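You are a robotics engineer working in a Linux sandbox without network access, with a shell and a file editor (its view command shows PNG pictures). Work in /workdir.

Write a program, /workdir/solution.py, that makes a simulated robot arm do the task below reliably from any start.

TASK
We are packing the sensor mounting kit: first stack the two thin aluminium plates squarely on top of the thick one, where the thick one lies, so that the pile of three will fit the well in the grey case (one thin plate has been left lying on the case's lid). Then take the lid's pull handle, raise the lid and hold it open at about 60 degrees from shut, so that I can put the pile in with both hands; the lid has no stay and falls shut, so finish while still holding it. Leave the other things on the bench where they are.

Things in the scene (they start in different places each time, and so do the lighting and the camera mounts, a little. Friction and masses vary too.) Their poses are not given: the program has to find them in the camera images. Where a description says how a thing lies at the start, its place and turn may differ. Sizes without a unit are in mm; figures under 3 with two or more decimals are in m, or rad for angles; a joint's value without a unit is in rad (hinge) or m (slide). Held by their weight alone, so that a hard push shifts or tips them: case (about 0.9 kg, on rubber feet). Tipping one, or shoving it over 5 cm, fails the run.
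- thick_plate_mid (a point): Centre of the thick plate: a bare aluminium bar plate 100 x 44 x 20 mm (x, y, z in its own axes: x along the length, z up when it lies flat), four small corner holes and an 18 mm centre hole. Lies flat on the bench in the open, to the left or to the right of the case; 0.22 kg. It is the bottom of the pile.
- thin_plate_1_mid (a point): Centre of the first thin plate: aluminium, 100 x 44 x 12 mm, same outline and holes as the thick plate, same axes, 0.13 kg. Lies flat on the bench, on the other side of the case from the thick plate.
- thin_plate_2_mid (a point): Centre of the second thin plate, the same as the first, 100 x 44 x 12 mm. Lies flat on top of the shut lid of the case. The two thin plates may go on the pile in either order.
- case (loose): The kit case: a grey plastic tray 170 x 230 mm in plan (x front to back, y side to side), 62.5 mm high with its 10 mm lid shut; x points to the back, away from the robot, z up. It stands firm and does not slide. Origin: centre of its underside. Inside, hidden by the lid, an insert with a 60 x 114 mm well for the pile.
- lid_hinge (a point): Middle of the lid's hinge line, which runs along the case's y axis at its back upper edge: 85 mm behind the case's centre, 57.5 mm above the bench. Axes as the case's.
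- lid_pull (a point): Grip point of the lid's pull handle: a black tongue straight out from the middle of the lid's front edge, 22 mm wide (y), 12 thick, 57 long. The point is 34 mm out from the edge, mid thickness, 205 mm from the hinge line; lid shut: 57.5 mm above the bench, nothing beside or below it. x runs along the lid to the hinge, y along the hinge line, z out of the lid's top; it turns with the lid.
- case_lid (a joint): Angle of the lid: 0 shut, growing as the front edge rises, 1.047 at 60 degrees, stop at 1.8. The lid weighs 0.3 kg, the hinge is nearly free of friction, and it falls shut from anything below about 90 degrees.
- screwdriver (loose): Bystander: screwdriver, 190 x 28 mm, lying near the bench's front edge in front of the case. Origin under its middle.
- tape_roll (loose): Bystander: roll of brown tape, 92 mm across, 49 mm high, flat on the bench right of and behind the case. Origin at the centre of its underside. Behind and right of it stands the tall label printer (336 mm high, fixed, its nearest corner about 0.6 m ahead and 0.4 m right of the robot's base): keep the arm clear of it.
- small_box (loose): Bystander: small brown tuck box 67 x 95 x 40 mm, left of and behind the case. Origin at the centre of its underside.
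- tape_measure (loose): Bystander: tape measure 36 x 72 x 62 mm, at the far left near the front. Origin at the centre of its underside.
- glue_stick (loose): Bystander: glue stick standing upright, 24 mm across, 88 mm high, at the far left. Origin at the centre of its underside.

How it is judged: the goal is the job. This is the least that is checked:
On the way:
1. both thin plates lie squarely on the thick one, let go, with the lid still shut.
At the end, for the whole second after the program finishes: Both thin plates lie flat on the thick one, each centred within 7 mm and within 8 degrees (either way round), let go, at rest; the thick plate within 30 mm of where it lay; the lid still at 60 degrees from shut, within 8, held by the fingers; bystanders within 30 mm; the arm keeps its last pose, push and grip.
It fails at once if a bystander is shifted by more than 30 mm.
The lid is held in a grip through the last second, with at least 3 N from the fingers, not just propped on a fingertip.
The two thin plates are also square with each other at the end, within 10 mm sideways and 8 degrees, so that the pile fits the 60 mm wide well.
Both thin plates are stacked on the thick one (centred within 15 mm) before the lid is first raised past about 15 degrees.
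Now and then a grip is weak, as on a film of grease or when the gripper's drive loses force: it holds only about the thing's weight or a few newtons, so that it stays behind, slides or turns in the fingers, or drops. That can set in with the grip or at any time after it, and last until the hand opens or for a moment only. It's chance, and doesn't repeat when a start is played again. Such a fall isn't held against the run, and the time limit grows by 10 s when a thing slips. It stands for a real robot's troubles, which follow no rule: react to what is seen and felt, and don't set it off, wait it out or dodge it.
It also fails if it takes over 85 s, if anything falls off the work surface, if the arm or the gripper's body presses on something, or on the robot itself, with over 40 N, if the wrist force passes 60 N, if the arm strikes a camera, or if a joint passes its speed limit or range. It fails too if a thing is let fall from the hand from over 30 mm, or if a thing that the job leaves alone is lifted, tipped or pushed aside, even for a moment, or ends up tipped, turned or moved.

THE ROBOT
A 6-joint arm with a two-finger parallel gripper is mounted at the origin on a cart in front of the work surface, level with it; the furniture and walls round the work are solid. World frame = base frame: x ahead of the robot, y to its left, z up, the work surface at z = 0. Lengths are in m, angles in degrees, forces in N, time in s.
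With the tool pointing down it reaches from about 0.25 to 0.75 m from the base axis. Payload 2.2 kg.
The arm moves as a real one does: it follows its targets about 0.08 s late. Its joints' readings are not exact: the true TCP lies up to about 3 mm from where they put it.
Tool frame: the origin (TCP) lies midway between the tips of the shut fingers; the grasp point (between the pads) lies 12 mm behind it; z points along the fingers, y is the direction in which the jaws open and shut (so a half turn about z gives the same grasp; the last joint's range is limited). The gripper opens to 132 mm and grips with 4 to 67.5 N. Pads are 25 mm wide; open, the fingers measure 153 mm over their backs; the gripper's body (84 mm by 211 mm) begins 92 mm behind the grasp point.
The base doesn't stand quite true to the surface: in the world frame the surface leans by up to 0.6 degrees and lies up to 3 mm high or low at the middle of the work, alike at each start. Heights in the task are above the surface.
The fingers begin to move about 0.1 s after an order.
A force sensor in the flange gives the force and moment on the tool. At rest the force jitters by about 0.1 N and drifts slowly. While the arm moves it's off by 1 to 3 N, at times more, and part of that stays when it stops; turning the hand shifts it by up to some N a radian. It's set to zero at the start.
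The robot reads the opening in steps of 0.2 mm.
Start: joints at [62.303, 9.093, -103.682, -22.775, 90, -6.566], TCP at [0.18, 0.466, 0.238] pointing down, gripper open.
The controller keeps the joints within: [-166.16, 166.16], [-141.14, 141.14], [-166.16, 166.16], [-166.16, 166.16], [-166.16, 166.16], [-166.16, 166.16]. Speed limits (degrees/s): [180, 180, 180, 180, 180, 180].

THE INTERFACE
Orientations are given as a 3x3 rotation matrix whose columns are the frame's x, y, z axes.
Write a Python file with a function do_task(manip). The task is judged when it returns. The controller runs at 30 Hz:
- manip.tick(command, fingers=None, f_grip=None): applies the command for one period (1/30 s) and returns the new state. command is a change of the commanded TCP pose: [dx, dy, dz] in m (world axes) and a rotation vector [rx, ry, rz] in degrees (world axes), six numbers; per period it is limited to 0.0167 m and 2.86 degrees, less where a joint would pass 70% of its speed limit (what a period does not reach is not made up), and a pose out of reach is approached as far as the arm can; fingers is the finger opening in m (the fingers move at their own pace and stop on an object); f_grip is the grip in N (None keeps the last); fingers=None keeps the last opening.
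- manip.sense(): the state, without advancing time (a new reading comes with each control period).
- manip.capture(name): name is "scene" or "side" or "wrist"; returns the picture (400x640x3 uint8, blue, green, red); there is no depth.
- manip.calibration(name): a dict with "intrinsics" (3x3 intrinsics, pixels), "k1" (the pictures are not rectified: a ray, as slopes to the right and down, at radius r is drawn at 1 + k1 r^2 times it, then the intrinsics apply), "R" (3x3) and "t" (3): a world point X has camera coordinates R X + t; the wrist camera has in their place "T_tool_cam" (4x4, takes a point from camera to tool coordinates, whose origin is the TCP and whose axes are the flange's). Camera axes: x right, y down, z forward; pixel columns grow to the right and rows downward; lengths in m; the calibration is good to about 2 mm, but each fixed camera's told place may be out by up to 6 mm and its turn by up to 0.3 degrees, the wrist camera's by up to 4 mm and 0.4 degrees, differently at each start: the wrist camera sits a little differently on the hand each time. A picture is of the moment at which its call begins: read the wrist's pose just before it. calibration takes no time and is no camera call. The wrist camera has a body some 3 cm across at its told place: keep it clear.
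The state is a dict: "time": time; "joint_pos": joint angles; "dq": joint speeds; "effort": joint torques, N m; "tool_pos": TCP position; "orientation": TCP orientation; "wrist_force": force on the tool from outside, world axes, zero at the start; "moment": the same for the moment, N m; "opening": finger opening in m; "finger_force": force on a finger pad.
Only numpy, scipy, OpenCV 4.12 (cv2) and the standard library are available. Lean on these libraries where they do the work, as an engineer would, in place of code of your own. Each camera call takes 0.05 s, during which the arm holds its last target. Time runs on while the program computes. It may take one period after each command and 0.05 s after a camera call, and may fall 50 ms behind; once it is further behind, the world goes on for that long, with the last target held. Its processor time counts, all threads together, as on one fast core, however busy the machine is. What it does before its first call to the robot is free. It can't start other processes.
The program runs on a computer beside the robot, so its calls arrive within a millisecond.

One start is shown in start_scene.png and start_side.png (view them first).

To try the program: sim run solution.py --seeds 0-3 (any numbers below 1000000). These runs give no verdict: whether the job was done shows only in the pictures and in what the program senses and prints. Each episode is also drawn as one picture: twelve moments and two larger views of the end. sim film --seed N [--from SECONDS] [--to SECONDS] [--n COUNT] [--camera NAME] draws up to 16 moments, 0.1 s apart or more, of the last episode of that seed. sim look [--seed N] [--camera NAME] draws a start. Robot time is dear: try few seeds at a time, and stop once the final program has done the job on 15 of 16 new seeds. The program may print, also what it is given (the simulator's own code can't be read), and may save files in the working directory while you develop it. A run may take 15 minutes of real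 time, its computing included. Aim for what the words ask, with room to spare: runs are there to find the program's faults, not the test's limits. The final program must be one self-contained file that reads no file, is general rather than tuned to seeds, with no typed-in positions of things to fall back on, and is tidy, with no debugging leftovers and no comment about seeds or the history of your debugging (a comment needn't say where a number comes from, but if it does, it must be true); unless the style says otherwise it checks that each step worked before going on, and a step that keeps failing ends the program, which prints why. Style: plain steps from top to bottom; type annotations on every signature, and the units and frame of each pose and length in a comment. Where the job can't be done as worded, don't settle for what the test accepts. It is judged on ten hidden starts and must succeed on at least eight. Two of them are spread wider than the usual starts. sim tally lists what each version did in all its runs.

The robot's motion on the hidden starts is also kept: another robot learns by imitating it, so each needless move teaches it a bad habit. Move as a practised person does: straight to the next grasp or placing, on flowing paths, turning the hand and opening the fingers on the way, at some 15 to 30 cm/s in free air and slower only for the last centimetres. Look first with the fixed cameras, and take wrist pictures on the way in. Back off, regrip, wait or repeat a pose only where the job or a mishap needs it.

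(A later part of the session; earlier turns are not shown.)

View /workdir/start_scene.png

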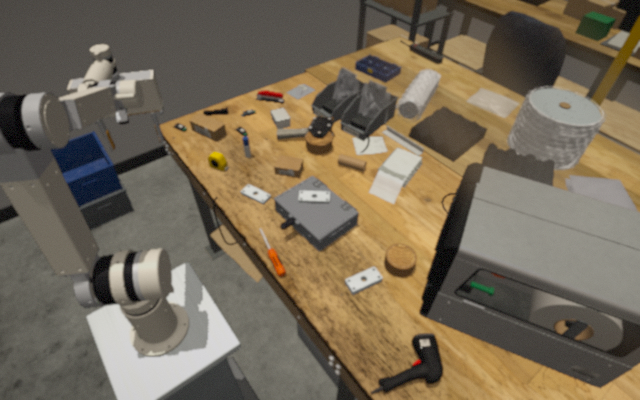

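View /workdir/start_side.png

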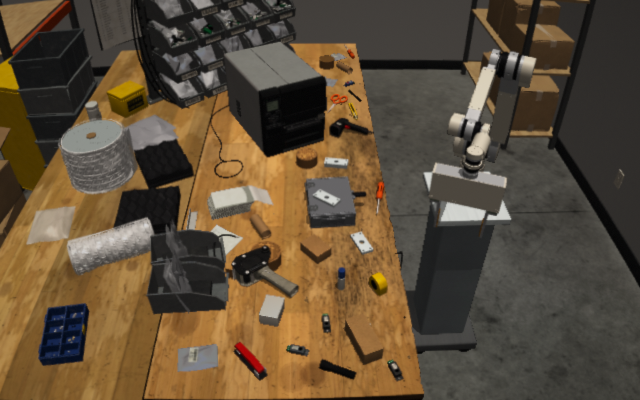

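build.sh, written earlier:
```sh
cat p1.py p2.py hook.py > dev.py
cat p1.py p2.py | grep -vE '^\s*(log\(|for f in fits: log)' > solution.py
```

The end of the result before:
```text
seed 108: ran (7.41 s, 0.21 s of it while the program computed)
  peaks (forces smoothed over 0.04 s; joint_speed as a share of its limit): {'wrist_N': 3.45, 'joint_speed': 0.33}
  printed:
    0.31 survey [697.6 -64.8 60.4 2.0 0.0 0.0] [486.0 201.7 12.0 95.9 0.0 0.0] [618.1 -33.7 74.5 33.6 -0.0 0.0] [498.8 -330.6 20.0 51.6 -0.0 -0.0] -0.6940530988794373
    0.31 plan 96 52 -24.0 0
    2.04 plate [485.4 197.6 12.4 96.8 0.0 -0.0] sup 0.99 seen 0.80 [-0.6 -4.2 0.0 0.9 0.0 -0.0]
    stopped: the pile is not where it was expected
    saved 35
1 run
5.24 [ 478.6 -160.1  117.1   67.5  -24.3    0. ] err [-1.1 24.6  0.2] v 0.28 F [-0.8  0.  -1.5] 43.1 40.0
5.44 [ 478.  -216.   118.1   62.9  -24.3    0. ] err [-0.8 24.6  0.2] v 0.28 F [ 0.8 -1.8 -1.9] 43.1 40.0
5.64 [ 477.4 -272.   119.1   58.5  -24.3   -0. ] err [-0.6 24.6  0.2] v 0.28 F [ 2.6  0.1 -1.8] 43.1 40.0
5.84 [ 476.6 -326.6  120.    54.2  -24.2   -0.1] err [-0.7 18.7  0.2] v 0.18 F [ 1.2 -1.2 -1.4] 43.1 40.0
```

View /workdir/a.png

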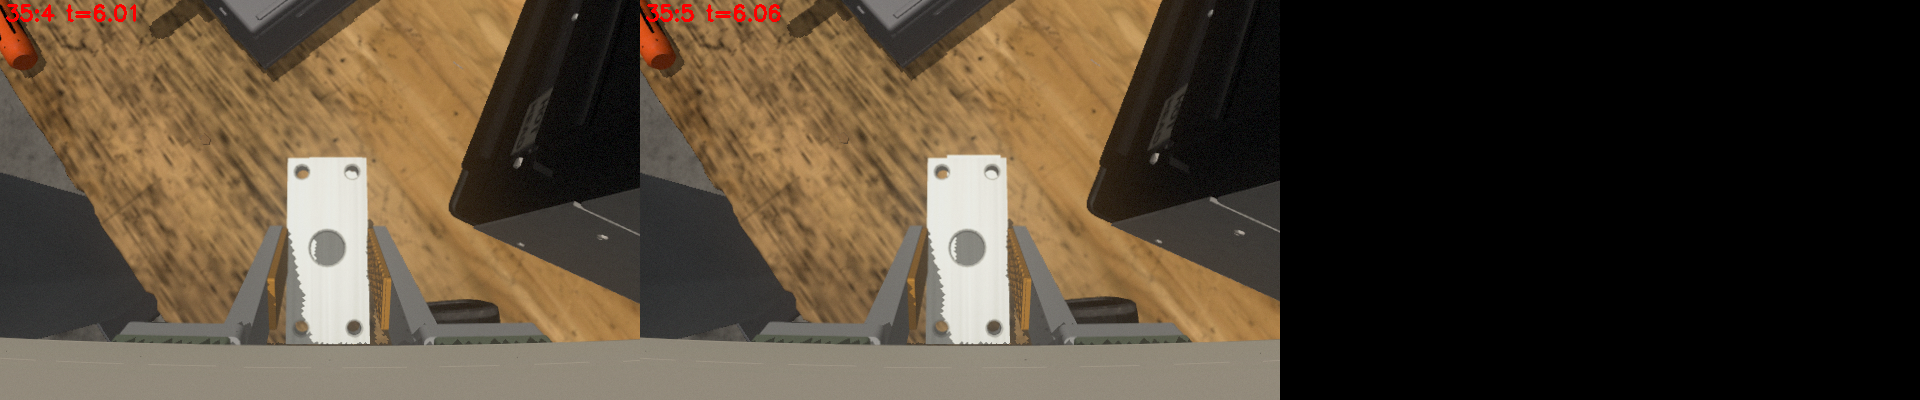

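```bash
cd /workdir && cat p2.py
```

```bash
cd /workdir && cat p1.py; cat build.sh; cat t9.py; cat rp.py
```

```text


# ---------------------------------------------------------------- the robot

class Robot:
    """The hand follows a lead point that runs along a route of straight legs. The command is a
    moving average of the lead point, which rounds the corners and eases every start and stop."""

    EASING = np.hanning(15)[1:-1] / np.hanning(15).sum()

    def __init__(self, manip: Any) -> None:
        self.manip = manip
        self.state = manip.sense()
        self.command = pose()  # the commanded hand pose; the measured yaw is read nearest to its own
        self.command = self.hand
        self.trail = deque([self.command] * len(self.EASING), maxlen=len(self.EASING))
        self.route: list[tuple[Array, float]] = []  # hand pose, speed (m/s)
        self.opening = self.state["opening"]  # m, of the fingers when they are not shut
        self.shut = False
        self.held_width: float | None = None  # while set, losing the thing raises a Mishap
        self.rail: Array | None = None  # while set, the hand is kept in the xz plane of this pose
        self.trim = np.zeros(3)  # m, world; added to the command to that end, against the joints' friction
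        self.forces = deque([self.state["wrist_force"]] * 4, maxlen=4)
        self.lens = manip.calibration("wrist")
        self.camera = FINGERS_DOWN @ self.lens["T_tool_cam"]  # camera to hand frame

    @property
    def hand(self) -> Array:
        """The measured hand pose."""
        tool = np.eye(4)
        tool[:3, :3], tool[:3, 3] = self.state["orientation"], self.state["tool_pos"]
        return pose_of(tool @ FINGERS_DOWN, self.command[YAW])

    @property
    def lead(self) -> Array:
        return self.trail[-1]

    def is_near(self, p: Array, distance: float) -> bool:
        return bool(np.linalg.norm(self.hand[:3] - p[:3]) < distance)

    def step(self) -> None:
        """One control period."""
        lead, time_left = self.lead, PERIOD
        while self.route and time_left > 0:
            goal, speed = self.route[0]
            time_needed = leg_time(lead, goal, speed)
            if time_needed <= time_left:
                lead = self.route.pop(0)[0]
            else:
                lead = lead + (goal - lead) * time_left / time_needed
            time_left -= time_needed
        self.trail.append(lead)
        target = self.EASING @ np.array(self.trail)
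        turn = Rotation.from_matrix(matrix(target)[:3, :3] @ matrix(self.command)[:3, :3].T)
        nudge = -0.06 * self.trim
        if self.rail is not None:
            nudge -= 0.25 * relative(self.rail, self.hand)[Y] * matrix(self.rail)[:3, Y]
        self.state = self.manip.tick(np.r_[target[:3] - self.command[:3] + nudge, turn.as_rotvec(degrees=True)],
                                     fingers=0.0 if self.shut else self.opening, f_grip=GRIP)
        self.command, self.trim = target, self.trim + nudge
        self.forces.append(self.state["wrist_force"])
        if self.held_width is not None and abs(self.state["opening"] - self.held_width) > 0.004:
            self.held_width = None
            self.stop(self.command)
            raise Mishap("it slipped out of the fingers")

    def run(self, until: Callable[[], bool] = lambda: False) -> None:
        """Follows the route to its end, or until `until` comes true."""
        while not until() and (self.route or leg_time(self.command, self.lead, FAST) > 0.001):
            self.step()

    def feeler(self, force: float) -> Callable[[], bool]:
        """A test for something pushing the hand up with `force` (N) more than now; it stops the hand there."""
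        at_rest = np.mean(self.forces, axis=0)[Z]

        def touching() -> bool:
            if self.state["wrist_force"][Z] - at_rest < force:
                return False
            self.stop(changed(self.command, Z, self.hand[Z]))
            return True

        return touching

    def wait(self, seconds: float, until: Callable[[], bool] = lambda: False) -> None:
        for _ in range(round(seconds / PERIOD)):
            if until():
                return
            self.step()

    def stop(self, at: Array) -> None:
        """Drops the route and stays at this hand pose."""
        self.route = []
        self.trail.extend([at] * len(self.trail))

    def travel(self, goal: Array, speed: float = FAST) -> None:
        """Sets a route to a hand pose above the things, rising first if the hand is down among them."""
        clear = min(TRAVEL_HEIGHT, goal[Z])
        self.route = [(changed(self.lead, Z, clear), LIFT)] if self.lead[Z] < clear - 0.005 else []
        self.route.append((goal, speed))

    def set_opening(self, opening: float) -> None:
        """Sets the open fingers' width (m) on the way; it narrows only once they are above the things."""
        if opening < self.opening:
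            self.run(lambda: self.hand[Z] > TRAVEL_HEIGHT - 0.03)
        self.opening = opening

    def descend_and_grip(self, width: float) -> None:
        """Follows the route down to its end, shuts the fingers on a thing of this width (m) and checks the grip."""
        touching, bottom = self.feeler(8.0), (self.route[-1][0] if self.route else self.lead)[Z]

        def check_free() -> bool:
            if touching() and self.hand[Z] > bottom + 0.006:
                raise Blocked("the fingers came down on something")
            return True

        self.run(lambda: check_free() and self.command[Z] < bottom + 0.001)
        self.shut = True
        self.wait(0.8, lambda: check_free() and self.state["finger_force"] > FIRM)
        if abs(self.state["opening"] - width) > 0.003 or self.state["finger_force"] < FIRM:
            raise Mishap(f"no firm grip: {1000 * self.state['opening']:.0f} mm, {self.state['finger_force']:.0f} N")
        self.held_width = width

    def release(self) -> None:
        """Opens the fingers and waits until they are most of the way there."""
        self.held_width, self.shut = None, False
        self.wait(0.8, lambda: self.state["opening"] > self.opening - 0.01)

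    def fixed_view(self, name: str) -> View:
        lens, from_world = self.manip.calibration(name), np.eye(4)
        from_world[:3, :3], from_world[:3, 3] = lens["R"], lens["t"]
        return View(np.float32(self.manip.capture(name)), lens["intrinsics"], np.array([lens["k1"], 0, 0, 0]),
                    from_world, np.ones(PICTURE, np.uint8))

    def wrist_frame(self, held: Array | None = None) -> View:
        """What the wrist camera can see from here, without a picture; `held` is a plate in the hand frame."""
        hand, gap = self.hand, self.state["opening"] / 2 - 0.001
        view = View(np.empty(0), self.lens["intrinsics"], np.array([self.lens["k1"], 0, 0, 0]),
                    np.linalg.inv(matrix(hand) @ self.camera), np.ones(PICTURE, np.uint8))
        x, y, z = BODY_BOX
        view.hide(hand, (-x, -y, z), (x, y, z))
        x, y, z = FINGER_BOX
        for side in (-1, 1):
            view.hide(hand, (-x, side * gap, 0), (x, side * (gap + y), z))
        if held is not None:
            x, y = PLATE_LENGTH / 2 + 0.003, PLATE_WIDTH / 2 + 0.002
            view.hide(compose(hand, held), (-x, -y, -THIN), (x, y, 0))
        return view

    def wrist_view(self) -> View:
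        self.state = self.manip.sense()
        image = np.float32(self.manip.capture("wrist"))
        return replace(self.wrist_frame(), image=image)

    def run_into_view(self, model: Model, thing: Array, goal: Array, share: float) -> None:
        """Follows the route until the hand nears the pose `goal` and this share of the thing shows."""
        def in_view() -> bool:
            view = self.wrist_frame()
            return view.sees(view.project(apply(matrix(thing), model(view.eye(thing))[:, :3]))).mean() >= share

        self.run(lambda: self.is_near(goal, 0.055) and in_view())

    def calibrate_wrist_camera(self) -> None:
        """Corrects the camera's place on the hand by where it sees the finger pads."""
        view = self.wrist_view()
        hues = replace(view, image=150 * view.image / (view.image[..., 2:] + 10), from_world=np.linalg.inv(self.camera),
                       clear=np.ones(PICTURE, np.uint8))
        spread = pose(0.003, 0.003, 0.003, 0.4, 0.25, 0.25)
        pads = fit(hues, pad_model(self.state["opening"]), pose(), spread, (0.006, 0.3))
        if not pads.good:
            raise StepFailed("the wrist camera does not show the finger pads")
        self.camera = np.linalg.inv(matrix(pads.pose)) @ self.camera


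def leg_time(a: Array, b: Array, speed: float) -> float:
    """Seconds that the lead point takes between two hand poses at this speed (m/s)."""
    change = abs(b - a)
    return float(max(np.linalg.norm(change[:3]) / speed, change[YAW] / TURN_RATE, max(change[PITCH:]) / TILT_RATE))


def arm_angle_and_span(hand: Array) -> tuple[float, float]:
    """For a hand pose: the first joint's angle (degrees), and the distance (m) from shoulder to fourth joint."""
    up = matrix(hand)[:3, Z]
    wrist = hand[:3] + TOOL_LENGTH * up
    angle = np.arctan2(wrist[Y], wrist[X]) - np.arcsin(WRIST_OFFSET / np.hypot(*wrist[:2]))
    in_plane = np.array([[np.cos(angle), np.sin(angle), 0], [0, 0, 1]])  # outwards, upwards
    back = np.array([[0, -1], [1, 0]]) @ in_plane @ up
    joint = in_plane @ wrist + WRIST_LINK * back / np.linalg.norm(back) - (0, SHOULDER_HEIGHT)
    return float(np.degrees(angle)), float(np.linalg.norm(joint))


# ---------------------------------------------------------------- the bench

@dataclass
class Bench:
    """What is known of the things; all poses are in the world frame."""
    lid: Array
    thick: Array
    loose: list[Array]  # the thin plates still to be stacked, the next one first
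    thick_measured: bool = False  # by the wrist camera, since the last mishap

    @property
    def pile_height(self) -> float:
        return THICK + THIN * (2 - len(self.loose))

    @property
    def pile_top(self) -> Array:
        return raised(self.thick, self.pile_height - THICK)


def survey(robot: Robot) -> tuple[Array, Array, Array, Array, float]:
    """From the fixed cameras: the lid, the plates left of, on and right of the case, and the evidence
    that the left one is the thick one (about 1 if it plainly is, about -1 if the right one is)."""
    views = [robot.fixed_view("scene"), robot.fixed_view("side")]
    ahead = pose(x=0.5)  # the middle of the arm's reach
    rough = spot_lid(views, ahead, 0.25)
    fits = [fit(view, lid_model, rough, pose(0.01, 0.01, 0.0003, 3, 0.01, 0.01), (0.015, 4)) for view in views]
    if not any(f.good for f in fits):
        raise StepFailed("the case is not to be seen")
    lid = resting(np.mean([f.pose for f in fits if f.good], axis=0), HINGE_HEIGHT)
    case = compose(lid, pose(x=-LID_DEPTH / 2))

    def measure(name: str, matches: list[tuple[float, Array]], top: float, height: float) -> list[Fit]:
        """The best match fitted in each view as a plate of this height with its top at z = `top`."""
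        if not matches:
            raise StepFailed(f"no plate is to be seen {name} the case")
        guess = changed(max(matches, key=lambda match: match[0])[1], Z, top)
        return [fit(view, plate_model(height, distant=True), guess, pose(0.02, 0.02, 0.0003, 6, 0.01, 0.01), (0.025, 9))
                for view in views]

    def on_case(p: Array, margin: float) -> bool:
        return bool(np.all(abs(relative(case, p)[:2]) < np.array([LID_DEPTH, LID_WIDTH]) / 2 + margin))

    on_lid = [(score, p) for view in views for score, p in spot_plates(view, changed(case, Z, LID_TOP + THIN), 0.14)
              if on_case(p, 0)]
    middle = measure("on", on_lid, LID_TOP + THIN, THIN)
    # Each camera also shows the lid's plate in front of the bench beside the case; that is no plate.
    beside = [(score, p) for view in views for score, p in spot_plates(view, changed(ahead, Z, (THICK + THIN) / 2), 0.5)
              if 0.3 < p[X] < 0.7 and not on_case(p, 0.02)
              and np.linalg.norm(np.diff(view.project(np.array([p[:3], middle[0].pose[:3]])), axis=0)) > 12]
    sides = [("left of", [m for m in beside if m[1][Y] > case[Y]]),
             ("right of", [m for m in beside if m[1][Y] < case[Y]])]

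    def misfit(plates: list[list[Fit]]) -> float:
        """At the right heights the edges fit, and the two cameras differ alike on all three plates."""
        parallax = [scene.pose[Y] - side.pose[Y] for scene, side in plates + [middle]]
        return np.std(parallax) / 0.02 - sum(f.support for fits in plates for f in fits)

    cases = {left_thick: [measure(*side, height, height) for side, height in zip(sides, (THICK, THIN)[::step])]
             for left_thick, step in ((True, 1), (False, -1))}
    evidence = misfit(cases[False]) - misfit(cases[True])
    left, right, centre = [np.average([f.pose for f in fits], axis=0, weights=[f.support ** 2 + 1e-6 for f in fits])
                           for fits in cases[evidence > 0] + [middle]]
    return lid, left, centre, right, evidence


def assign(lid: Array, left: Array, middle: Array, right: Array, left_thick: bool) -> Bench:
    """The plates' parts in the job; the thin ones are taken in the order in which the hand comes to them."""
    middle = resting(middle, LID_TOP + THIN)
    if left_thick:
        return Bench(lid, resting(left, THICK), [middle, resting(right, THIN)])
    return Bench(lid, resting(right, THICK), [resting(left, THIN), middle])


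# ---------------------------------------------------------------- planning

def on_plate(plate: Array, turn: float, tilt: float) -> Array:
    """The hand pose that grips a plate by its sides (turn 0) or its ends (turn 90), leaning by `tilt`
    about the jaws' axis."""
    depth = PLATE_DEPTH - PAD_HALF_WIDTH * abs(np.sin(np.radians(tilt)))
    return pose(plate[X], plate[Y], plate[Z] - depth, plate[YAW] + turn, tilt)


def grip_width(turn: float) -> float:
    return PLATE_LENGTH if turn else PLATE_WIDTH


def obstruction(bench: Bench, turn: float) -> float:
    """How much (0 and up) of the fingers' room round the next plate is taken by the case and the other plates."""
    hand, top = on_plate(bench.loose[0], turn, 0), LID_TOP - HINGE_HEIGHT
    reach = (grip_width(turn) + PLATE_PLAY) / 2 + np.array([0, 0.005, 0.011])
    tips = apply(matrix(hand), np.array([(x, y, 0) for x in (-0.013, 0, 0.013) for y in (*reach, *-reach)]))
    # Boxes standing on the bench: the centre of the top, and the half sizes (m).
    solids = [(level(p), PLATE_LENGTH / 2, PLATE_WIDTH / 2) for p in (bench.pile_top, *bench.loose[1:])]
    solids += [(compose(bench.lid, pose(x=-LID_DEPTH / 2, z=top)), LID_DEPTH / 2, LID_WIDTH / 2),
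               (compose(bench.lid, pose(x=-LID_DEPTH, z=top)), HANDLE_LENGTH, HANDLE_WIDTH / 2)]
    share = 0.0
    for centre, half_x, half_y in solids:
        x, y, z = apply(np.linalg.inv(matrix(centre)), tips).T
        share += np.mean((abs(x) < half_x) & (abs(y) < half_y) & (z < -0.003))
    return share


def hover(hand: Array) -> Array:
< truncated lines 294-334 >
... else (0,)
        ends = [(on_plate(plate, 0, tilt), on_plate(pile, 0, tilt)) for tilt in tilts]
        options = [(move_cost(pick, place) + 0.03 * abs(pick[PITCH]), pick, place) for pick, place in ends]
        return min(options, key=lambda option: option[0])

    def cost(transfers: tuple[tuple[float, Array, Array], ...]) -> float:
        costs, picks, places = zip(*transfers)
        blind = not bench.thick_measured and hidden_on_the_way(picks[0], places[0])
        return sum(costs) + sum(map(move_cost, (start, *places), (*picks, bench.lid))) + 1.5 * blind

    choices = [[transfer(*ends) for ends in itertools.product(ways_round(plate, turn), ways_round(bench.thick, turn))]
               for plate, turn in zip(bench.loose, (next_turn, 0))]
    _, pick, place = min(itertools.product(*choices), key=cost)[0]
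    return pick[YAW], place[YAW], pick[PITCH]


# ---------------------------------------------------------------- the plates

# Spreads of a level thing whose place is roughly known. A picture on the move may be blurred, which
# makes a thing look nearer, so its height is measured only from a hand that is still or nearly so.
AT_ITS_HEIGHT = pose(0.01, 0.01, 0.0001, 5, 0.1, 0.1)
AT_ANY_HEIGHT = pose(0.01, 0.01, 0.004, 5, 0.3, 0.3)


def left_plate_evidence(robot: Robot, left: Array) -> float:
    """Goes over the left plate, which lies on the way to the case, and measures its height:
    1 if it is that of the thick plate, -1 if that of a thin one."""
    left = resting(facing(left, robot.lead[YAW]), (THICK + THIN) / 2)
    robot.travel(hover(left))
    robot.set_opening(PLATE_WIDTH + PLATE_PLAY)
    robot.run()
    seen = fit(robot.wrist_view(), plate_model((THICK + THIN) / 2), left, AT_ANY_HEIGHT, (0.02, 8))
    log("left", seen, seen.pose - left)
    if not seen.good:
        raise StepFailed("the wrist camera does not show the left plate")
    return 2 * (seen.pose[Z] - left[Z]) / (THICK - THIN)


def measure_on_the_way(robot: Robot, model: Model, guess: Array, name: str) -> Array:
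    """A thing's pose from a wrist picture now; if that is too blurred, from one at the route's end."""
    for _ in range(2):
        seen = fit(robot.wrist_view(), model, guess, AT_ITS_HEIGHT, (0.022, 8))
        log(name, seen, seen.pose - guess)
        if seen.good:
            return seen.pose
        robot.run()
    raise Mishap(f"the {name} is not where it was expected")


def pick_plate(robot: Robot, bench: Bench, turn: float) -> Array:
    """Goes to the next thin plate, measuring it on the way in, and grips it across its middle.
    Returns the plate's pose in the hand frame."""
    pick_yaw, place_yaw, tilt = plan_transfer(robot.lead, bench, turn)
    log("plan", round(pick_yaw), round(place_yaw), tilt, turn)
    plate, bench.thick = facing(bench.loose[0], pick_yaw - turn), facing(bench.thick, place_yaw - turn)
    grasp = on_plate(plate, turn, tilt)
    opening = grip_width(turn) + PLATE_PLAY
    in_place = apart(robot.lead, grasp) < 0.015 and max(abs(grasp - robot.lead)[YAW:]) < 10 and opening == robot.opening
    if not in_place:  # only a regrip starts in place, and there the plate has just been measured
        robot.travel(hover(grasp))
        robot.set_opening(opening)
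        robot.run_into_view(plate_model(THIN), plate, hover(grasp), 0.8)
        bench.loose[0] = plate = measure_on_the_way(robot, plate_model(THIN), plate, "plate")
        grasp = on_plate(plate, turn, tilt)
        robot.route = [(hover(grasp), FAST)]
    robot.route += [(changed(grasp, Z, min(robot.lead[Z], grasp[Z] + 0.02)), LIFT), (grasp, SLOW)]
    robot.descend_and_grip(grip_width(turn))
    return relative(grasp, level(plate))


def measure_in_hand(view: View, hand: Array, held: Array) -> Array:
    """The held plate's pose in the hand frame; `held` is how it should lie."""
    guess = compose(hand, held)
    seen = fit(view, plate_model(THIN), guess, pose(0.004, 0.004, 0.002, 0.5, 3, 0.3), (0.008, 1))
    if not seen.good:  # it may have turned between the pads
        seen = fit_tilted_plate(view, guess, [(-30, 0), (-12, 0), (12, 0), (30, 0)])
    log("held", seen, relative(hand, seen.pose))
    if not seen.good:
        return held
    measured = relative(hand, seen.pose)
    if max(abs(measured - held)[PITCH:]) < 2.5:  # a tilt this small is the measurement's noise
        measured[PITCH:] = held[PITCH:]
    return measured


def place_plate(robot: Robot, bench: Bench, held: Array) -> None:
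    """Carries the plate to the pile, measuring both on the way in, and sets it down by touch."""
    def touching_pose() -> Array:
        return compose(raised(bench.pile_top, THIN), relative(held, pose()))

    def fit_pile(view: View) -> Fit:
        past_plate = replace(view, clear=robot.wrist_frame(held).clear)
        return fit(past_plate, plate_model(bench.pile_height), bench.pile_top, AT_ITS_HEIGHT, (0.024, 9))

    above = changed(touching_pose(), Z, TRAVEL_HEIGHT)
    robot.travel(above)
    if bench.thick_measured:
        robot.run(lambda: robot.is_near(above, 0.12))
        view = robot.wrist_view()
    else:
        pile = Fit(bench.pile_top, 0.0, 0.0)
        if not hidden_on_the_way(robot.lead, above):
            robot.run(lambda: robot.is_near(above, 0.16))
            view = robot.wrist_view()
            pile = fit_pile(view)
        if pile.support < 0.8 or pile.seen < 0.45:  # blurred or hidden: look while slowing down, from a little behind
            lookout = raised(viewpoint(above, 0.035), 0.01)
            robot.travel(lookout)
            for distance in (0.006, 0.0):
                robot.run(lambda: robot.is_near(lookout, distance))
                view = robot.wrist_view()
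                pile = fit_pile(view)
                if pile.support > 0.65:
                    break
        if not pile.good:
            raise StepFailed("the pile is not where it was expected")
        bench.thick, bench.thick_measured = resting(pile.pose, THICK), True
    held = measure_in_hand(view, robot.hand, held)

    down = touching_pose()
    robot.travel(changed(down, Z, TRAVEL_HEIGHT))
    robot.route += [(raised(down, 0.02), LIFT), (raised(down, 0.003), SLOW), (raised(down, -0.008), CREEP)]
    bump = robot.feeler(8.0)
    robot.run(lambda: bump() or robot.command[Z] < down[Z] + 0.004)
    robot.run(robot.feeler(3.0))
    log("contact", robot.hand - down)
    robot.release()


def look_at_placed_plate(robot: Robot, bench: Bench) -> Array:
    """The pose of the plate that the fingers are letting go."""
    wanted = raised(bench.pile_top, THIN)
    seen = fit(robot.wrist_view(), plate_model(THIN), wanted, AT_ANY_HEIGHT, (0.012, 8))
    log("stacked", seen, relative(wanted, seen.pose))
    if not seen.good:
        raise Mishap("it is not to be seen on the pile")
    return seen.pose


def lies_squarely(plate: Array, bench: Bench) -> bool:
    off = relative(raised(bench.pile_top, THIN), facing(plate, bench.thick[YAW]))
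    return np.hypot(off[X], off[Y]) < SQUARE_SHIFT and abs(off[Z]) < THIN / 2 and max(abs(off[YAW:])) < SQUARE_TURN


def search_for_plate(view: View, below: Array, bench: Bench, tilts: Sequence[tuple[float, float]]) -> Array | None:
    """The pose of a plate near the pose `below` that is neither the pile nor still waiting its turn."""
    def is_stray(p: Array) -> bool:
        return all(apart(p, other) > 0.02 or p[Z] > other[Z] + THIN / 2 for other in (bench.pile_top, *bench.loose[1:]))

    left_behind = fit(view, plate_model(THIN), bench.loose[0], AT_ANY_HEIGHT, (0.02, 10))
    log("  behind", left_behind)
    if left_behind.support > 0.7 and left_behind.seen > 0.5 and is_stray(left_behind.pose):
        return left_behind.pose
    fits = [fit_tilted_plate(view, guess, tilts) for top in (THIN, bench.pile_height + THIN, LID_TOP + THIN)
            for _, guess in spot_plate_outlines(view, resting(below, top), 0.18)[:3]]
    for f in fits: log("  cand", f) if f.support > 0.35 else None
    plates: list[Array] = []  # one plate also fits, less well, at other heights along its line of sight
    for found in sorted(fits, key=lambda f: -f.support):
        pixels = view.project(np.array([p[:3] for p in (found.pose, *plates)]))
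        if found.support > 0.55 and found.seen > 0.5 and all(np.linalg.norm(pixels[1:] - pixels[0], axis=1) > 25):
            plates.append(found.pose)
    return next(filter(is_stray, plates), None)


def find_plate_again(robot: Robot, bench: Bench) -> Array:
    """After a mishap: where the plate lies, looking from here and then, if need be, from higher up."""
    robot.stop(robot.command)
    between_fingers = abs(robot.state["opening"] + PLATE_PLAY - robot.opening) < 0.003
    if not between_fingers and robot.lead[Z] < bench.loose[0][Z] + 0.01:
        robot.route = [(raised(robot.lead, 0.02), LIFT)]  # fingers that opened on top of a thing would drag it
        robot.wait(0.15)
    robot.release()
    robot.wait(0.2)  # a fallen plate comes to rest
    here = robot.hand
    plate = search_for_plate(robot.wrist_view(), here, bench, [(0, 0)])
    for back in (0.03, 0.10):
        if plate is None:
            robot.travel(changed(viewpoint(here, back), Z, 0.19))
            robot.run()
            plate = search_for_plate(robot.wrist_view(), here, bench, [(0, 0), (25, 0), (-25, 0), (0, 25), (0, -25)])
    if plate is None:
        raise StepFailed("the plate is nowhere to be seen")
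    return plate


def stack_next_plate(robot: Robot, bench: Bench) -> None:
    """Moves the next thin plate onto the pile; returns once it is seen to lie squarely there."""
    blocked = None  # the turn at which the fingers last came down on something
    for _ in range(ATTEMPTS):
        turn = min((turn for turn in (0, 90) if turn != blocked), key=lambda turn: obstruction(bench, turn))
        try:
            held = pick_plate(robot, bench, turn)
            place_plate(robot, bench, held)
            plate = look_at_placed_plate(robot, bench)
        except Mishap as mishap:
            print(f"plate: {mishap}")
            blocked = turn if isinstance(mishap, Blocked) else None
            plate = find_plate_again(robot, bench)
            if apart(plate, bench.thick) < 1.5 * PLATE_LENGTH:  # it may have struck the pile
                bench.thick_measured = False
        if lies_squarely(plate, bench):
            off = 1000 * apart(plate, bench.thick)
            print(f"{robot.state['time']:.1f} s: a thin plate lies on the pile, {off:.1f} mm off its centre")
            bench.loose.pop(0)
            return
        print("the plate is not squarely on the pile; taking it again")
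        bench.loose[0] = plate
    raise StepFailed(f"a plate could not be stacked in {ATTEMPTS} attempts")


# ---------------------------------------------------------------- the lid

def on_handle(lid: Array, tilt: float, angle: float) -> Array:
    """The hand pose on the handle of a lid open by `angle`; `tilt` is the hand's pitch on the shut lid."""
    pull = compose(changed(lid, PITCH, angle), pose(x=-PULL_RADIUS, pitch=tilt))
    return compose(pull, pose(z=-HANDLE_DEPTH))


def best_tilt(lid: Array) -> float:
    """The hand turns with the lid: the most upright start from which the open lid is well within reach."""
    for tilt in range(-16, -45, -1):
        if arm_angle_and_span(on_handle(lid, tilt, LID_ANGLE))[1] < ARM_SPAN:
            break
    return tilt


def take_handle(robot: Robot, bench: Bench, tilt: float) -> None:
    """Goes to the handle, measuring the lid on the way in, and grips it by its sides."""
    above = changed(on_handle(bench.lid, tilt, 0), Z, TRAVEL_HEIGHT)
    robot.travel(above, LIFT)
    robot.set_opening(HANDLE_WIDTH + HANDLE_PLAY)
    robot.run_into_view(lid_model, bench.lid, above, 0.65)
    bench.lid = level(measure_on_the_way(robot, lid_model, bench.lid, "shut lid"))
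    grasp = on_handle(bench.lid, tilt, 0)
    robot.route = [(changed(grasp, Z, TRAVEL_HEIGHT), LIFT), (raised(grasp, 0.025), 2 * SLOW), (grasp, SLOW)]
    robot.run(lambda: robot.command[Z] < TRAVEL_HEIGHT - 0.02)
    robot.rail = bench.lid
    robot.descend_and_grip(HANDLE_WIDTH)


def swing(lid: Array, tilt: float, start: float, end: float) -> list[tuple[Array, float]]:
    """The route along the handle's arc between two lid angles, slower where the elbow is folded or stretched."""
    angles = np.linspace(start, end, 21)[1:]
    return [(on_handle(lid, tilt, angle), np.interp(angle / LID_ANGLE, (0.1, 0.45, 0.7, 1), (0.075, 0.12, 0.12, 0.07)))
            for angle in angles]


def lid_angle(robot: Robot, lid: Array) -> float:
    """The open lid's angle from where its handle is: as the wrist camera sees it, else as the hand holds it."""
    spread = pose(0.01, 0.003, 0.01, 1, 1, 1)
    seen = fit(robot.wrist_view(), lid_model, changed(lid, PITCH, LID_ANGLE), spread, (0.012, 1))
    log("open", seen, seen.pose - lid)
    pull = compose(seen.pose, pose(x=-PULL_RADIUS)) if seen.good else compose(robot.hand, pose(z=HANDLE_DEPTH))
    x, _, z = relative(lid, pull)[:3]
    return float(np.degrees(np.arctan2(z, -x)))


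def open_lid(robot: Robot, bench: Bench) -> None:
    """Takes the handle and swings the lid up; returns once its angle and the grip are checked."""
    tilt = best_tilt(bench.lid)
    for _ in range(ATTEMPTS):
        try:
            take_handle(robot, bench, tilt)
            robot.route = swing(bench.lid, tilt, 0, LID_ANGLE)
            robot.run()
            robot.wait(0.2)
            angle = lid_angle(robot, bench.lid)
            robot.step()
            if abs(angle - LID_ANGLE) < 3 and robot.state["finger_force"] > FIRM:
                print(f"holding the lid at {angle:.1f} degrees with {robot.state['finger_force']:.0f} N")
                return
            robot.route = swing(bench.lid, tilt, LID_ANGLE, 0)
            robot.run(robot.feeler(10.0))
            raise Mishap("the grip was not sound, so the lid was lowered again")
        except Mishap as mishap:
            print(f"lid: {mishap}")
            robot.rail = None
            robot.release()
    raise StepFailed(f"the lid could not be held open in {ATTEMPTS} attempts")


# ---------------------------------------------------------------- the job

def do_task(manip: Any) -> None:
    robot = Robot(manip)
    try:
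        # 1. Look, before moving.
        robot.calibrate_wrist_camera()
        lid, left, middle, right, left_is_thick = survey(robot)
        log("survey", lid, left, middle, right, left_is_thick)

        # 2. Tell thick from thin; in doubt, by a closer look on the way.
        if -0.5 < left_is_thick < 0.2:
            left_is_thick = left_plate_evidence(robot, left)
        bench = assign(lid, left, middle, right, left_is_thick > 0)

        # 3. Stack the thin plates.
        while bench.loose:
            stack_next_plate(robot, bench)

        # 4. Raise the lid and keep hold of it.
        open_lid(robot, bench)
    except StepFailed as failure:
        print(f"stopped: {failure}")
```

```text
"""Stack two thin plates on the thick one, then raise the case's lid and hold it open.

Lengths are in m, angles in degrees, forces in N, times in s. A pose is the vector
(x, y, z, yaw, pitch, roll), in the world frame unless a comment says otherwise.
  plate pose: centre of its top face, x along its length, z up.
  lid pose:   middle of the hinge line, x to the back; the pitch is the lid's angle.
  hand pose:  the TCP; at zero angles the fingers point down and the camera is at +x.
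"""
import itertools
from collections import deque
from dataclasses import dataclass, replace
from typing import Any, Callable, Sequence

import cv2
import numpy as np
from scipy.spatial.transform import Rotation

Array = np.ndarray
X, Y, Z, YAW, PITCH, ROLL = range(6)

# The things (m).
PLATE_LENGTH, PLATE_WIDTH = 0.100, 0.044
THICK, THIN = 0.020, 0.012
PLATE_HOLES = [(0.0, 0.0, 0.0093)] + [(x, y, 0.0042) for x in (-0.042, 0.042) for y in (-0.014, 0.014)]  # x, y, radius
LID_DEPTH, LID_WIDTH, LID_TOP, HINGE_HEIGHT = 0.170, 0.230, 0.0625, 0.0575
HANDLE_LENGTH, HANDLE_WIDTH = 0.057, 0.022
PULL_RADIUS = 0.205  # hinge line to the handle's grip point

# The fixed furniture (m, world frame).
SURFACE = (-0.0013, 0.0055, -0.005)  # the bench's top, measured by touch: z = a + b x + c y
PRINTER = np.array([0.58, -0.395, 0.0, 27.0, 0.0, 0.0])  # its nearest corner; it fills x > 0, y < 0 of this pose
PRINTER_GAP = 0.015  # wanted between it and the hand

# The hand (m, hand frame).
PAD_HALF_WIDTH, PAD_THICKNESS, PAD_BOTTOM, PAD_TOP = 0.0115, 0.003, 0.0025, 0.0618
FINGER_BOX = (0.015, 0.015, 0.105)  # half width, thickness and length of a box round one finger
BODY_BOX = (0.011, 0.106, 0.104)  # half sizes in x and y of the gripper body's underside, and its z
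BULK = np.array([(x, y, z) for x in np.linspace(-0.042, 0.042, 7) for y in np.linspace(-0.106, 0.106, 17)
                 for z in (0.104, 0.18)]
                + [(x, y, 0.2) for x in (0.07, 0.1) for y in (-0.02, 0.02)])  # points on the body and the camera
FINGERS_DOWN = np.diag([1.0, -1.0, -1.0, 1.0])  # hand frame <-> the robot's tool frame

# The arm (m): shoulder height, wrist link, wrist to TCP, and the sideways offset of the wrist.
SHOULDER_HEIGHT, WRIST_LINK, TOOL_LENGTH, WRIST_OFFSET = 0.2472, 0.1677, 0.2614, 0.0572
ARM_SPAN = 0.625  # the farthest that the fourth joint is taken from the shoulder
TWIST_LIMIT = 155.0  # degrees of the last joint that are used

# The motion (lengths in m, angles in degrees).
PERIOD = 1 / 30
FAST, LIFT, SLOW, CREEP = 0.28, 0.22, 0.08, 0.012  # m/s
TURN_RATE, TILT_RATE = 70.0, 34.0  # degrees/s
TRAVEL_HEIGHT = 0.110  # world z of the TCP, clear of everything in the working area
PLATE_PLAY, HANDLE_PLAY = 0.022, 0.030  # how much wider than the thing the fingers open
PLATE_DEPTH, HANDLE_DEPTH = 0.010, 0.015  # fingertips past the plate's top, past the handle's middle
GRIP, FIRM = 40.0, 32.0  # N: the grip that is ordered, and the least that counts as sound
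LID_ANGLE = 60.0
SQUARE_SHIFT, SQUARE_TURN = 0.004, 4.0  # how far a stacked plate may lie off the thick one
ATTEMPTS = 5

# Weights on (blue, green, red) under which a thing is brighter than what lies round it.
GREY = (1.0, 0.0, -0.4)  # against wood
BRIGHT = (1.0, 0.0, -0.2)  # against wood or the lid
BLACK, ORANGE = (0.0, 0.0, -0.7), (-1.0, 0.0, 1.0)
PICTURE = (400, 640)  # rows, columns
CELL = 0.004  # m per pixel of a top-down picture


class StepFailed(Exception):
    """A step that the program cannot put right."""


class Mishap(Exception):
    """A step that went wrong and is worth another attempt."""


class Blocked(Mishap):
    """The fingers came down on something beside the thing they were to grip."""


# ---------------------------------------------------------------- poses

def pose(x: float = 0, y: float = 0, z: float = 0, yaw: float = 0, pitch: float = 0, roll: float = 0) -> Array:
    return np.array([x, y, z, yaw, pitch, roll], float)


def changed(p: Array, axis: int, value: float) -> Array:
    """A copy of the pose with one component replaced."""
    return np.where(np.arange(6) == axis, value, p)


def matrix(p: Array) -> Array:
    """The 4x4 transform from the pose's own frame to its parent frame."""
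    t = np.eye(4)
    t[:3, :3] = Rotation.from_euler("ZYX", p[3:], degrees=True).as_matrix()
    t[:3, 3] = p[:3]
    return t


def pose_of(t: Array, near_yaw: float) -> Array:
    """The pose of a 4x4 transform, with its yaw within a half turn of near_yaw."""
    yaw, pitch, roll = Rotation.from_matrix(t[:3, :3]).as_euler("ZYX", degrees=True)
    return pose(*t[:3, 3], near_yaw + (yaw - near_yaw + 180) % 360 - 180, pitch, roll)


def raised(p: Array, height: float) -> Array:
    """The pose moved up by `height` (m) in its parent frame."""
    return changed(p, Z, p[Z] + height)


def level(p: Array) -> Array:
    return pose(*p[:4])


def resting(p: Array, height: float) -> Array:
    """The pose made level and put `height` (m) above the bench's top."""
    return changed(level(p), Z, np.dot(SURFACE, (1, p[X], p[Y])) + height)


def facing(plate: Array, yaw: float) -> Array:
    """The same plate, described from the end that is nearer to `yaw`."""
    half_turns = round((yaw - plate[YAW]) / 180)
    return compose(plate, pose(yaw=180 * half_turns))


def compose(parent: Array, child: Array) -> Array:
    """The pose `child`, given in the frame of `parent`, in the parent's own parent frame."""
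    return pose_of(matrix(parent) @ matrix(child), parent[YAW] + child[YAW])


def relative(parent: Array, p: Array) -> Array:
    """The pose p in the frame of `parent`."""
    return pose_of(np.linalg.inv(matrix(parent)) @ matrix(p), p[YAW] - parent[YAW])


def apply(t: Array, points: Array) -> Array:
    return points @ t[:3, :3].T + t[:3, 3]


def apart(a: Array, b: Array) -> float:
    """Horizontal distance between two poses (m)."""
    return float(np.linalg.norm(a[:2] - b[:2]))


# ---------------------------------------------------------------- seeing

@dataclass
class View:
    """One picture and the camera that took it."""
    image: Array  # float32; blue, green, red
    intrinsics: Array
    distortion: Array
    from_world: Array  # 4x4, world to camera
    clear: Array  # per pixel: 1, or 0 where the hand is in the way

    def project(self, points: Array) -> Array:
        """Pixels of world points (m)."""
        local = apply(self.from_world, points)
        slopes = (local[:, :2] / local[:, 2:].clip(0.01)).clip(-1.2, 1.2)
        slopes *= 1 + self.distortion[0] * (slopes ** 2).sum(1, keepdims=True)
        return slopes @ self.intrinsics[:2, :2].T + self.intrinsics[:2, 2]

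    def sees(self, pixels: Array) -> Array:
        """Which pixels lie in the picture and clear of the hand."""
        return cv2.remap(self.clear, pixels[None].astype(np.float32), None, cv2.INTER_NEAREST)[0] > 0

    def hide(self, p: Array, low: Sequence[float], high: Sequence[float]) -> None:
        """Marks what a box covers; its corners (m) are in the frame of pose p."""
        corners = self.project(apply(matrix(p), np.array(list(itertools.product(*zip(low, high))))))
        cv2.fillConvexPoly(self.clear, cv2.convexHull(np.int32(corners.round())), 0)

    def eye(self, p: Array) -> Array:
        """The camera's place in the frame of pose p (m)."""
        return np.linalg.inv(self.from_world @ matrix(p))[:3, 3]

    def top_down(self, centre: Array, half: int) -> Array:
        """The xy plane of pose `centre`, `half` cells each way: columns along x, rows along y."""
        cells = np.array([[CELL, 0, -half * CELL], [0, CELL, -half * CELL], [0, 0, 0], [0, 0, 1]])
        rays = (self.from_world @ matrix(centre) @ cells)[:3]
        maps = cv2.initUndistortRectifyMap(self.intrinsics, self.distortion, np.linalg.inv(rays), np.eye(3),
                                           (2 * half + 1, 2 * half + 1), cv2.CV_32FC1)
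        return cv2.remap(self.image, *maps, cv2.INTER_LINEAR)


# An edge model has one row per sample: point (3, m), direction along the edge (3) and colour
# weights (3), in the thing's own frame. Seen from outside, the bright side lies on the left.
Model = Callable[[Array], Array]  # camera's place in the thing's frame -> edge samples


def box_edges(low: Sequence[float], high: Sequence[float], eye: Array, colour: Sequence[float],
              spacing: float, rim: bool = True) -> Array:
    """A box's outline as seen from `eye`, with or without the whole rim of its top face."""
    bounds, axes, rows = {-1: np.array(low), 1: np.array(high)}, np.eye(3), []
    shown = {(a, s): s * (eye[a] - bounds[s][a]) > 0 for a in range(3) for s in (-1, 1)}
    for (a, s), (b, u) in itertools.product(shown, repeat=2):
        if a != b and shown[a, s] and (not shown[b, u] or (rim and (a, s) == (Z, 1))):
            c = 3 - a - b
            count = max(1, round((high[c] - low[c]) / spacing))
            points = np.zeros((count, 3))
            points[:, a], points[:, b] = bounds[s][a], bounds[u][b]
            points[:, c] = low[c] + (np.arange(count) + 0.5) / count * (high[c] - low[c])
            rows.append(np.c_[points, np.tile([*np.cross(s * axes[a], u * axes[b]), *colour], (count, 1))])
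    return np.vstack(rows)


def arc_edges(centre: Sequence[float], radius: float, angles: Array, colour: Sequence[float], hole: bool) -> Array:
    """A level arc of a circle: the rim of a hole, or of a disc."""
    cos, sin, zero = np.cos(np.radians(angles)), np.sin(np.radians(angles)), 0 * angles
    along = np.c_[-sin, cos, zero] * (-1 if hole else 1)
    return np.c_[centre + radius * np.c_[cos, sin, zero], along, np.tile(colour, (len(angles), 1))]


def plate_model(height: float, distant: bool = False) -> Model:
    """A plate, or a pile of plates, of this height (m). From a distance the corner holes don't show."""
    colour, holes = (GREY, PLATE_HOLES[:1]) if distant else (BRIGHT, PLATE_HOLES)

    def edges(eye: Array) -> Array:
        x, y = PLATE_LENGTH / 2, PLATE_WIDTH / 2
        rims = [arc_edges((hx, hy, 0), r, np.arange(0, 360, 0.2 / r), colour, True) for hx, hy, r in holes]
        return np.vstack([box_edges((-x, -y, -height), (x, y, 0), eye, colour, 0.004), *rims])
    return edges


def lid_model(eye: Array) -> Array:
    """The rim of the lid's top and the outline of its handle."""
    top = LID_TOP - HINGE_HEIGHT - 0.002  # the rim is rounded, so it shows a little below the top
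    y, half = LID_WIDTH / 2, HANDLE_WIDTH / 2
    rim = box_edges((-LID_DEPTH, -y, top - 0.001), (0, y, top), eye, GREY, 0.008)
    nose = -LID_DEPTH - HANDLE_LENGTH + half  # x of the centre of the handle's rounded end
    sides = box_edges((nose, -half, 0), (-LID_DEPTH - 0.008, half, 0.001), eye, BLACK, 0.003)
    return np.vstack([rim[rim[:, Z] == top], sides[(abs(sides[:, 3]) == 1) & (sides[:, Z] > 0)],
                      arc_edges((nose, 0, 0), half, np.arange(97.5, 270, 15), BLACK, False)])


def pad_model(opening: float) -> Model:
    """The two finger pads at this opening (m), in the hand frame."""
    def edges(eye: Array) -> Array:
        return np.vstack([box_edges((-PAD_HALF_WIDTH, y, PAD_BOTTOM), (PAD_HALF_WIDTH, y + PAD_THICKNESS, PAD_TOP),
                                    eye, ORANGE, 0.002, rim=False)
                          for y in (opening / 2, -opening / 2 - PAD_THICKNESS)])
    return edges


def edge_profiles(view: View, edges: Array, p: Array, reach: int) -> tuple[Array, Array]:
    """For each visible sample of a thing at pose p: the fall in brightness across its edge, at
    -reach..reach pixels, and how many pixels it moves that way per unit of each pose component."""
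    points = apply(matrix(p), edges[:, :3])
    pixels = view.project(points)
    along = view.project(apply(matrix(p), edges[:, :3] + 1e-4 * edges[:, 3:6])) - pixels
    along /= np.linalg.norm(along, axis=1, keepdims=True) + 1e-12
    across = np.c_[-along[:, 1], along[:, 0]]
    moves = np.stack([((view.project(apply(matrix(p + 1e-5 * unit), edges[:, :3])) - pixels) * across).sum(1) / 1e-5
                      for unit in np.eye(6)], axis=1)
    lines = (pixels[:, None] + np.arange(-reach - 1, reach + 2)[:, None] * across[:, None]).astype(np.float32)
    colours = sum(cv2.remap(view.image, lines + (k * along[:, None]).astype(np.float32), None, cv2.INTER_LINEAR,
                            borderMode=cv2.BORDER_REPLICATE) for k in (-1, 0, 1)) / 3
    brightness = np.einsum("nkc,nc->nk", colours, edges[:, 6:])
    fall = (brightness[:, :-2] - brightness[:, 2:]) * cv2.remap(view.clear, lines[:, 1:-1], None, cv2.INTER_NEAREST)
    seen = view.sees(pixels)
    return fall[seen], moves[seen]


@dataclass
class Fit:
    pose: Array
    support: float  # share of the visible edge samples that lie on an edge in the picture
    seen: float  # share of the edge samples that are visible

    @property
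    def good(self) -> bool:
        return self.support > 0.5 and self.seen > 0.2


def fit(view: View, model: Model, guess: Array, spread: Array, search: tuple[float, float]) -> Fit:
    """The pose at which the model's edges lie on the picture's. `spread` is how far each component
    of the guess may be out (one sigma); `search` is the shift (m) and turn (degrees) scanned first."""
    edges = model(view.eye(guess))
    reach = int(1.5 * search[0] * view.intrinsics[0, 0] / np.linalg.norm(view.eye(guess))) + 8
    fall, moves = edge_profiles(view, edges, guess, reach)
    if len(fall) < 0.15 * len(edges):
        return Fit(guess, 0.0, len(fall) / len(edges))
    strength = cv2.GaussianBlur(np.tanh(fall.clip(0) / 25), (5, 1), 1.0)
    shifts, turns = np.linspace(-1, 1, 21) * search[0], np.linspace(-1, 1, 7) * search[1]
    trials = np.stack(np.meshgrid(shifts, shifts, 0, turns, 0, 0), axis=-1).reshape(-1, 6)
    columns = np.rint(trials @ moves.T + reach).astype(int).clip(0, 2 * reach)
    p = guess + trials[strength[np.arange(len(fall)), columns].sum(1).argmax()]

    support = 0.0
    for reach in (5, 3, 3):
        fall, moves = edge_profiles(view, edges, p, reach)
        offsets = np.arange(1 - reach, reach)
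        before, middle, after = fall[:, :-2], fall[:, 1:-1], fall[:, 2:]
        peaks = (middle >= before) & (middle > after) & (middle > 5)
        rating = peaks * np.tanh(middle / 25) * np.exp(-(offsets / reach) ** 2)
        found = np.flatnonzero(peaks.any(1))
        if len(found) < 10:
            return Fit(guess, 0.0, len(fall) / len(edges))
        best = found, rating[found].argmax(1)
        gap = offsets[best[1]] + 0.5 * (before[best] - after[best]) / (before[best] - 2 * middle[best] + after[best])
        # Reweighted least squares in units of `spread`, with a prior that pulls towards the guess.
        step = np.zeros(6)
        for scale in (3.0, 1.0, 0.6):  # pixels
            weight = np.tanh(middle[best] / 25) / np.hypot(1, (gap - moves[found] @ step) / scale)
            step = spread * np.linalg.lstsq(np.vstack([weight[:, None] * moves[found] * spread, np.eye(6)]),
                                            np.r_[weight * gap, (guess - p) / spread], rcond=None)[0]
        p = p + step
        support = np.sum(abs(gap - moves[found] @ step) < 1.0) / len(fall)
    return Fit(p, support, len(fall) / len(edges))


def fit_tilted_plate(view: View, guess: Array, tilts: Sequence[tuple[float, float]]) -> Fit:
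    """The best fit of a thin plate that may lie anyhow, started from each (pitch, roll) in `tilts`."""
    fits = []
    for pitch, roll in tilts:
        found = Fit(compose(guess, pose(pitch=pitch, roll=roll)), 0.0, 0.0)
        for _ in range(2):
            found = fit(view, plate_model(THIN), found.pose, pose(0.01, 0.01, 0.01, 8, 8, 8), (0.008, 6))
        fits.append(found)
    return max(fits, key=lambda f: (f.good, f.support))


def sweep(match: Callable[[Array, int], Array], centre: Array, radius: float, yaws: Array) -> list[tuple[float, Array]]:
    """The best few distinct places within `radius` (m) of `centre`, as (score, pose). `match` scores
    each cell of the top-down picture about a pose that is a given number of cells each way."""
    half, peaks = round(radius / CELL), []
    inside = np.hypot(*np.mgrid[-half:half + 1, -half:half + 1]) < half
    for yaw in yaws:
        turned = changed(centre, YAW, yaw)
        score = match(turned, half)
        rows, columns = np.nonzero(inside & (score > 0.3) & (score == cv2.dilate(score, np.ones((15, 15)))))
        places = apply(matrix(turned), CELL * np.c_[columns - half, rows - half, 0 * rows])
        peaks.append(np.c_[score[rows, columns], places, np.full(len(rows), yaw)])
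    left, best = np.vstack(peaks), []  # rows of score, x, y, z, yaw
    while len(left) and len(best) < 10:
        score, *place = left[left[:, 0].argmax()]
        best.append((score, pose(*place)))
        left = left[np.linalg.norm(left[:, 1:3] - place[:2], axis=1) > 0.025]
    return best


def patch(x: Array, y: Array, half_x: float, half_y: float) -> Array:
    """1 inside a rectangle about the origin and 0 outside, with a soft border."""
    return np.clip(0.5 + np.minimum(half_x - abs(x), half_y - abs(y)) / (1.5 * CELL), 0, 1).astype(np.float32)


def plate_template() -> Array:
    """A plate from above, on a square of 31 cells."""
    y, x = np.mgrid[-15:16, -15:16] * CELL
    return patch(x, y, PLATE_LENGTH / 2, PLATE_WIDTH / 2) - 0.6 * patch(x, y, 0.008, 0.008)


def spot_plates(view: View, centre: Array, radius: float) -> list[tuple[float, Array]]:
    """Rough poses of bright plate-like patches at the height of `centre`, best first."""
    template = plate_template()[7:-7]

    def match(at: Array, half: int) -> Array:
        picture = view.top_down(at, half + 15)[7:-7] @ np.float32(GREY)
        return cv2.matchTemplate(picture, template, cv2.TM_CCOEFF_NORMED)

    return sweep(match, centre, radius, np.arange(0, 180, 12))


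def spot_plate_outlines(view: View, centre: Array, radius: float) -> list[tuple[float, Array]]:
    """The same by their edges, for a view full of the arm's shadows: a strong edge counts no more than a fair one."""
    def gradient(picture: Array) -> Array:
        return np.dstack([cv2.Sobel(picture, cv2.CV_32F, *order, scale=1 / 8) for order in ((1, 0), (0, 1))])

    template = gradient(plate_template())
    template /= np.linalg.norm(template, axis=2).sum()

    def match(at: Array, half: int) -> Array:
        slope = gradient(view.top_down(at, half + 15) @ np.float32(BRIGHT))
        return cv2.matchTemplate(slope / np.sqrt((slope ** 2).sum(2, keepdims=True) + 16), template, cv2.TM_CCORR)

    return sweep(match, centre, radius, np.arange(0, 180, 9))


def spot_lid(views: Sequence[View], centre: Array, radius: float) -> Array:
    """Rough pose of the shut lid: the patch that is colourless in every view at the lid's height."""
    y, x = np.mgrid[-34:35, -34:35] * CELL
    template = np.maximum(patch(x, y, LID_DEPTH / 2, LID_WIDTH / 2),
                          patch(x + LID_DEPTH / 2, y, HANDLE_LENGTH, HANDLE_WIDTH / 2))[:, 4:-4]

    def match(at: Array, half: int) -> Array:
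        pictures = [view.top_down(at, half + 34)[:, 4:-4] for view in views]
        warmth = np.max([(im[..., 2] - im[..., 0]) / (im[..., 2] + 10) for im in pictures], axis=0)
        return cv2.matchTemplate(np.tanh((0.3 - warmth) / 0.2), template, cv2.TM_CCOEFF_NORMED)

    matches = sweep(match, changed(centre, Z, LID_TOP), radius, np.arange(-60, 61, 5))
    if not matches:
        raise StepFailed("the case is not to be seen")
    return compose(matches[0][1], pose(x=LID_DEPTH / 2, z=HINGE_HEIGHT - LID_TOP))
cat p1.py p2.py hook.py > dev.py
cat p1.py p2.py | grep -vE '^\s*(log\(|for f in fits: log)' > solution.py
from dev import *
import re,time
rng=np.random.default_rng(0)
st=pose(.18,.466,.238,68.9)
def sim(b):
    cur=st; out=[]; worst=0; tt=0
    while b.loose:
        t=time.time(); y1,y2,tl=plan_transfer(cur,b); tt=max(tt,time.time()-t); out.append((round(y1),round(y2),tl))
        for g in (on_plate(changed(b.loose[0],3,y1),tl),on_plate(changed(b.thick,3,y2),tl)):
            worst=max(worst,max(crowding(cur+s*(g-cur)) for s in np.linspace(0,1,40))); cur=g
        b.loose.pop(0); b.thick_measured=True
    g=on_handle(b.lid,best_tilt(b.lid),0); worst=max(worst,max(crowding(cur+s*(g-cur)) for s in np.linspace(0,1,40)))
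    return out,round(15-worst*1e3),round(tt,3)
for l in open('surv.txt'):
    P=[list(map(float,a.split())) for a in re.findall(r'\[(.*?)\]',l)[:4]]; P=[pose(p[0]/1e3,p[1]/1e3,0,p[2]) for p in P]; P[0]=resting(P[0],.0575)
    print(l.split()[0],*[sim(assign(*P,k)) for k in (True,False)])
print('wide')
W=[]
for i in range(150):
    r=pose(rng.uniform(.47,.56),rng.uniform(-.35,-.26),0,rng.uniform(0,180))
    if apart(r,PRINTER)<.085: continue
    W.append(sim(assign(P[0],changed(P[1],3,rng.uniform(0,180)),changed(P[2],3,rng.uniform(0,180)),r,i%2))[1])
print(np.sort(W)[:30],len(W))
import pickle,sys,time,dev
from dev import *
ff=dev._f
cv2.setNumThreads(1)
class M:
    def __init__(s,P): s.P=P; s.i=0
    def sense(s): return s.P[s.i][1]
    def calibration(s,n): return s.P[s.i][3]
    def capture(s,n): return s.P[s.i][2]
def load(r):
    T,P=pickle.load(open(f'd/run{r}.pkl','rb')); m=M(P); R=Robot(m); R.calibrate_wrist_camera()
    def get(i):
        m.i=i; return R.wrist_view(),R.hand
    return get,P,T
def vel(P,T,i):
    t=P[i][1]['time']; k=min(range(len(T)),key=lambda k:abs(T[k][2]['time']-t)); return (T[k][2]['tool_pos']-T[k-1][2]['tool_pos'])*30
```

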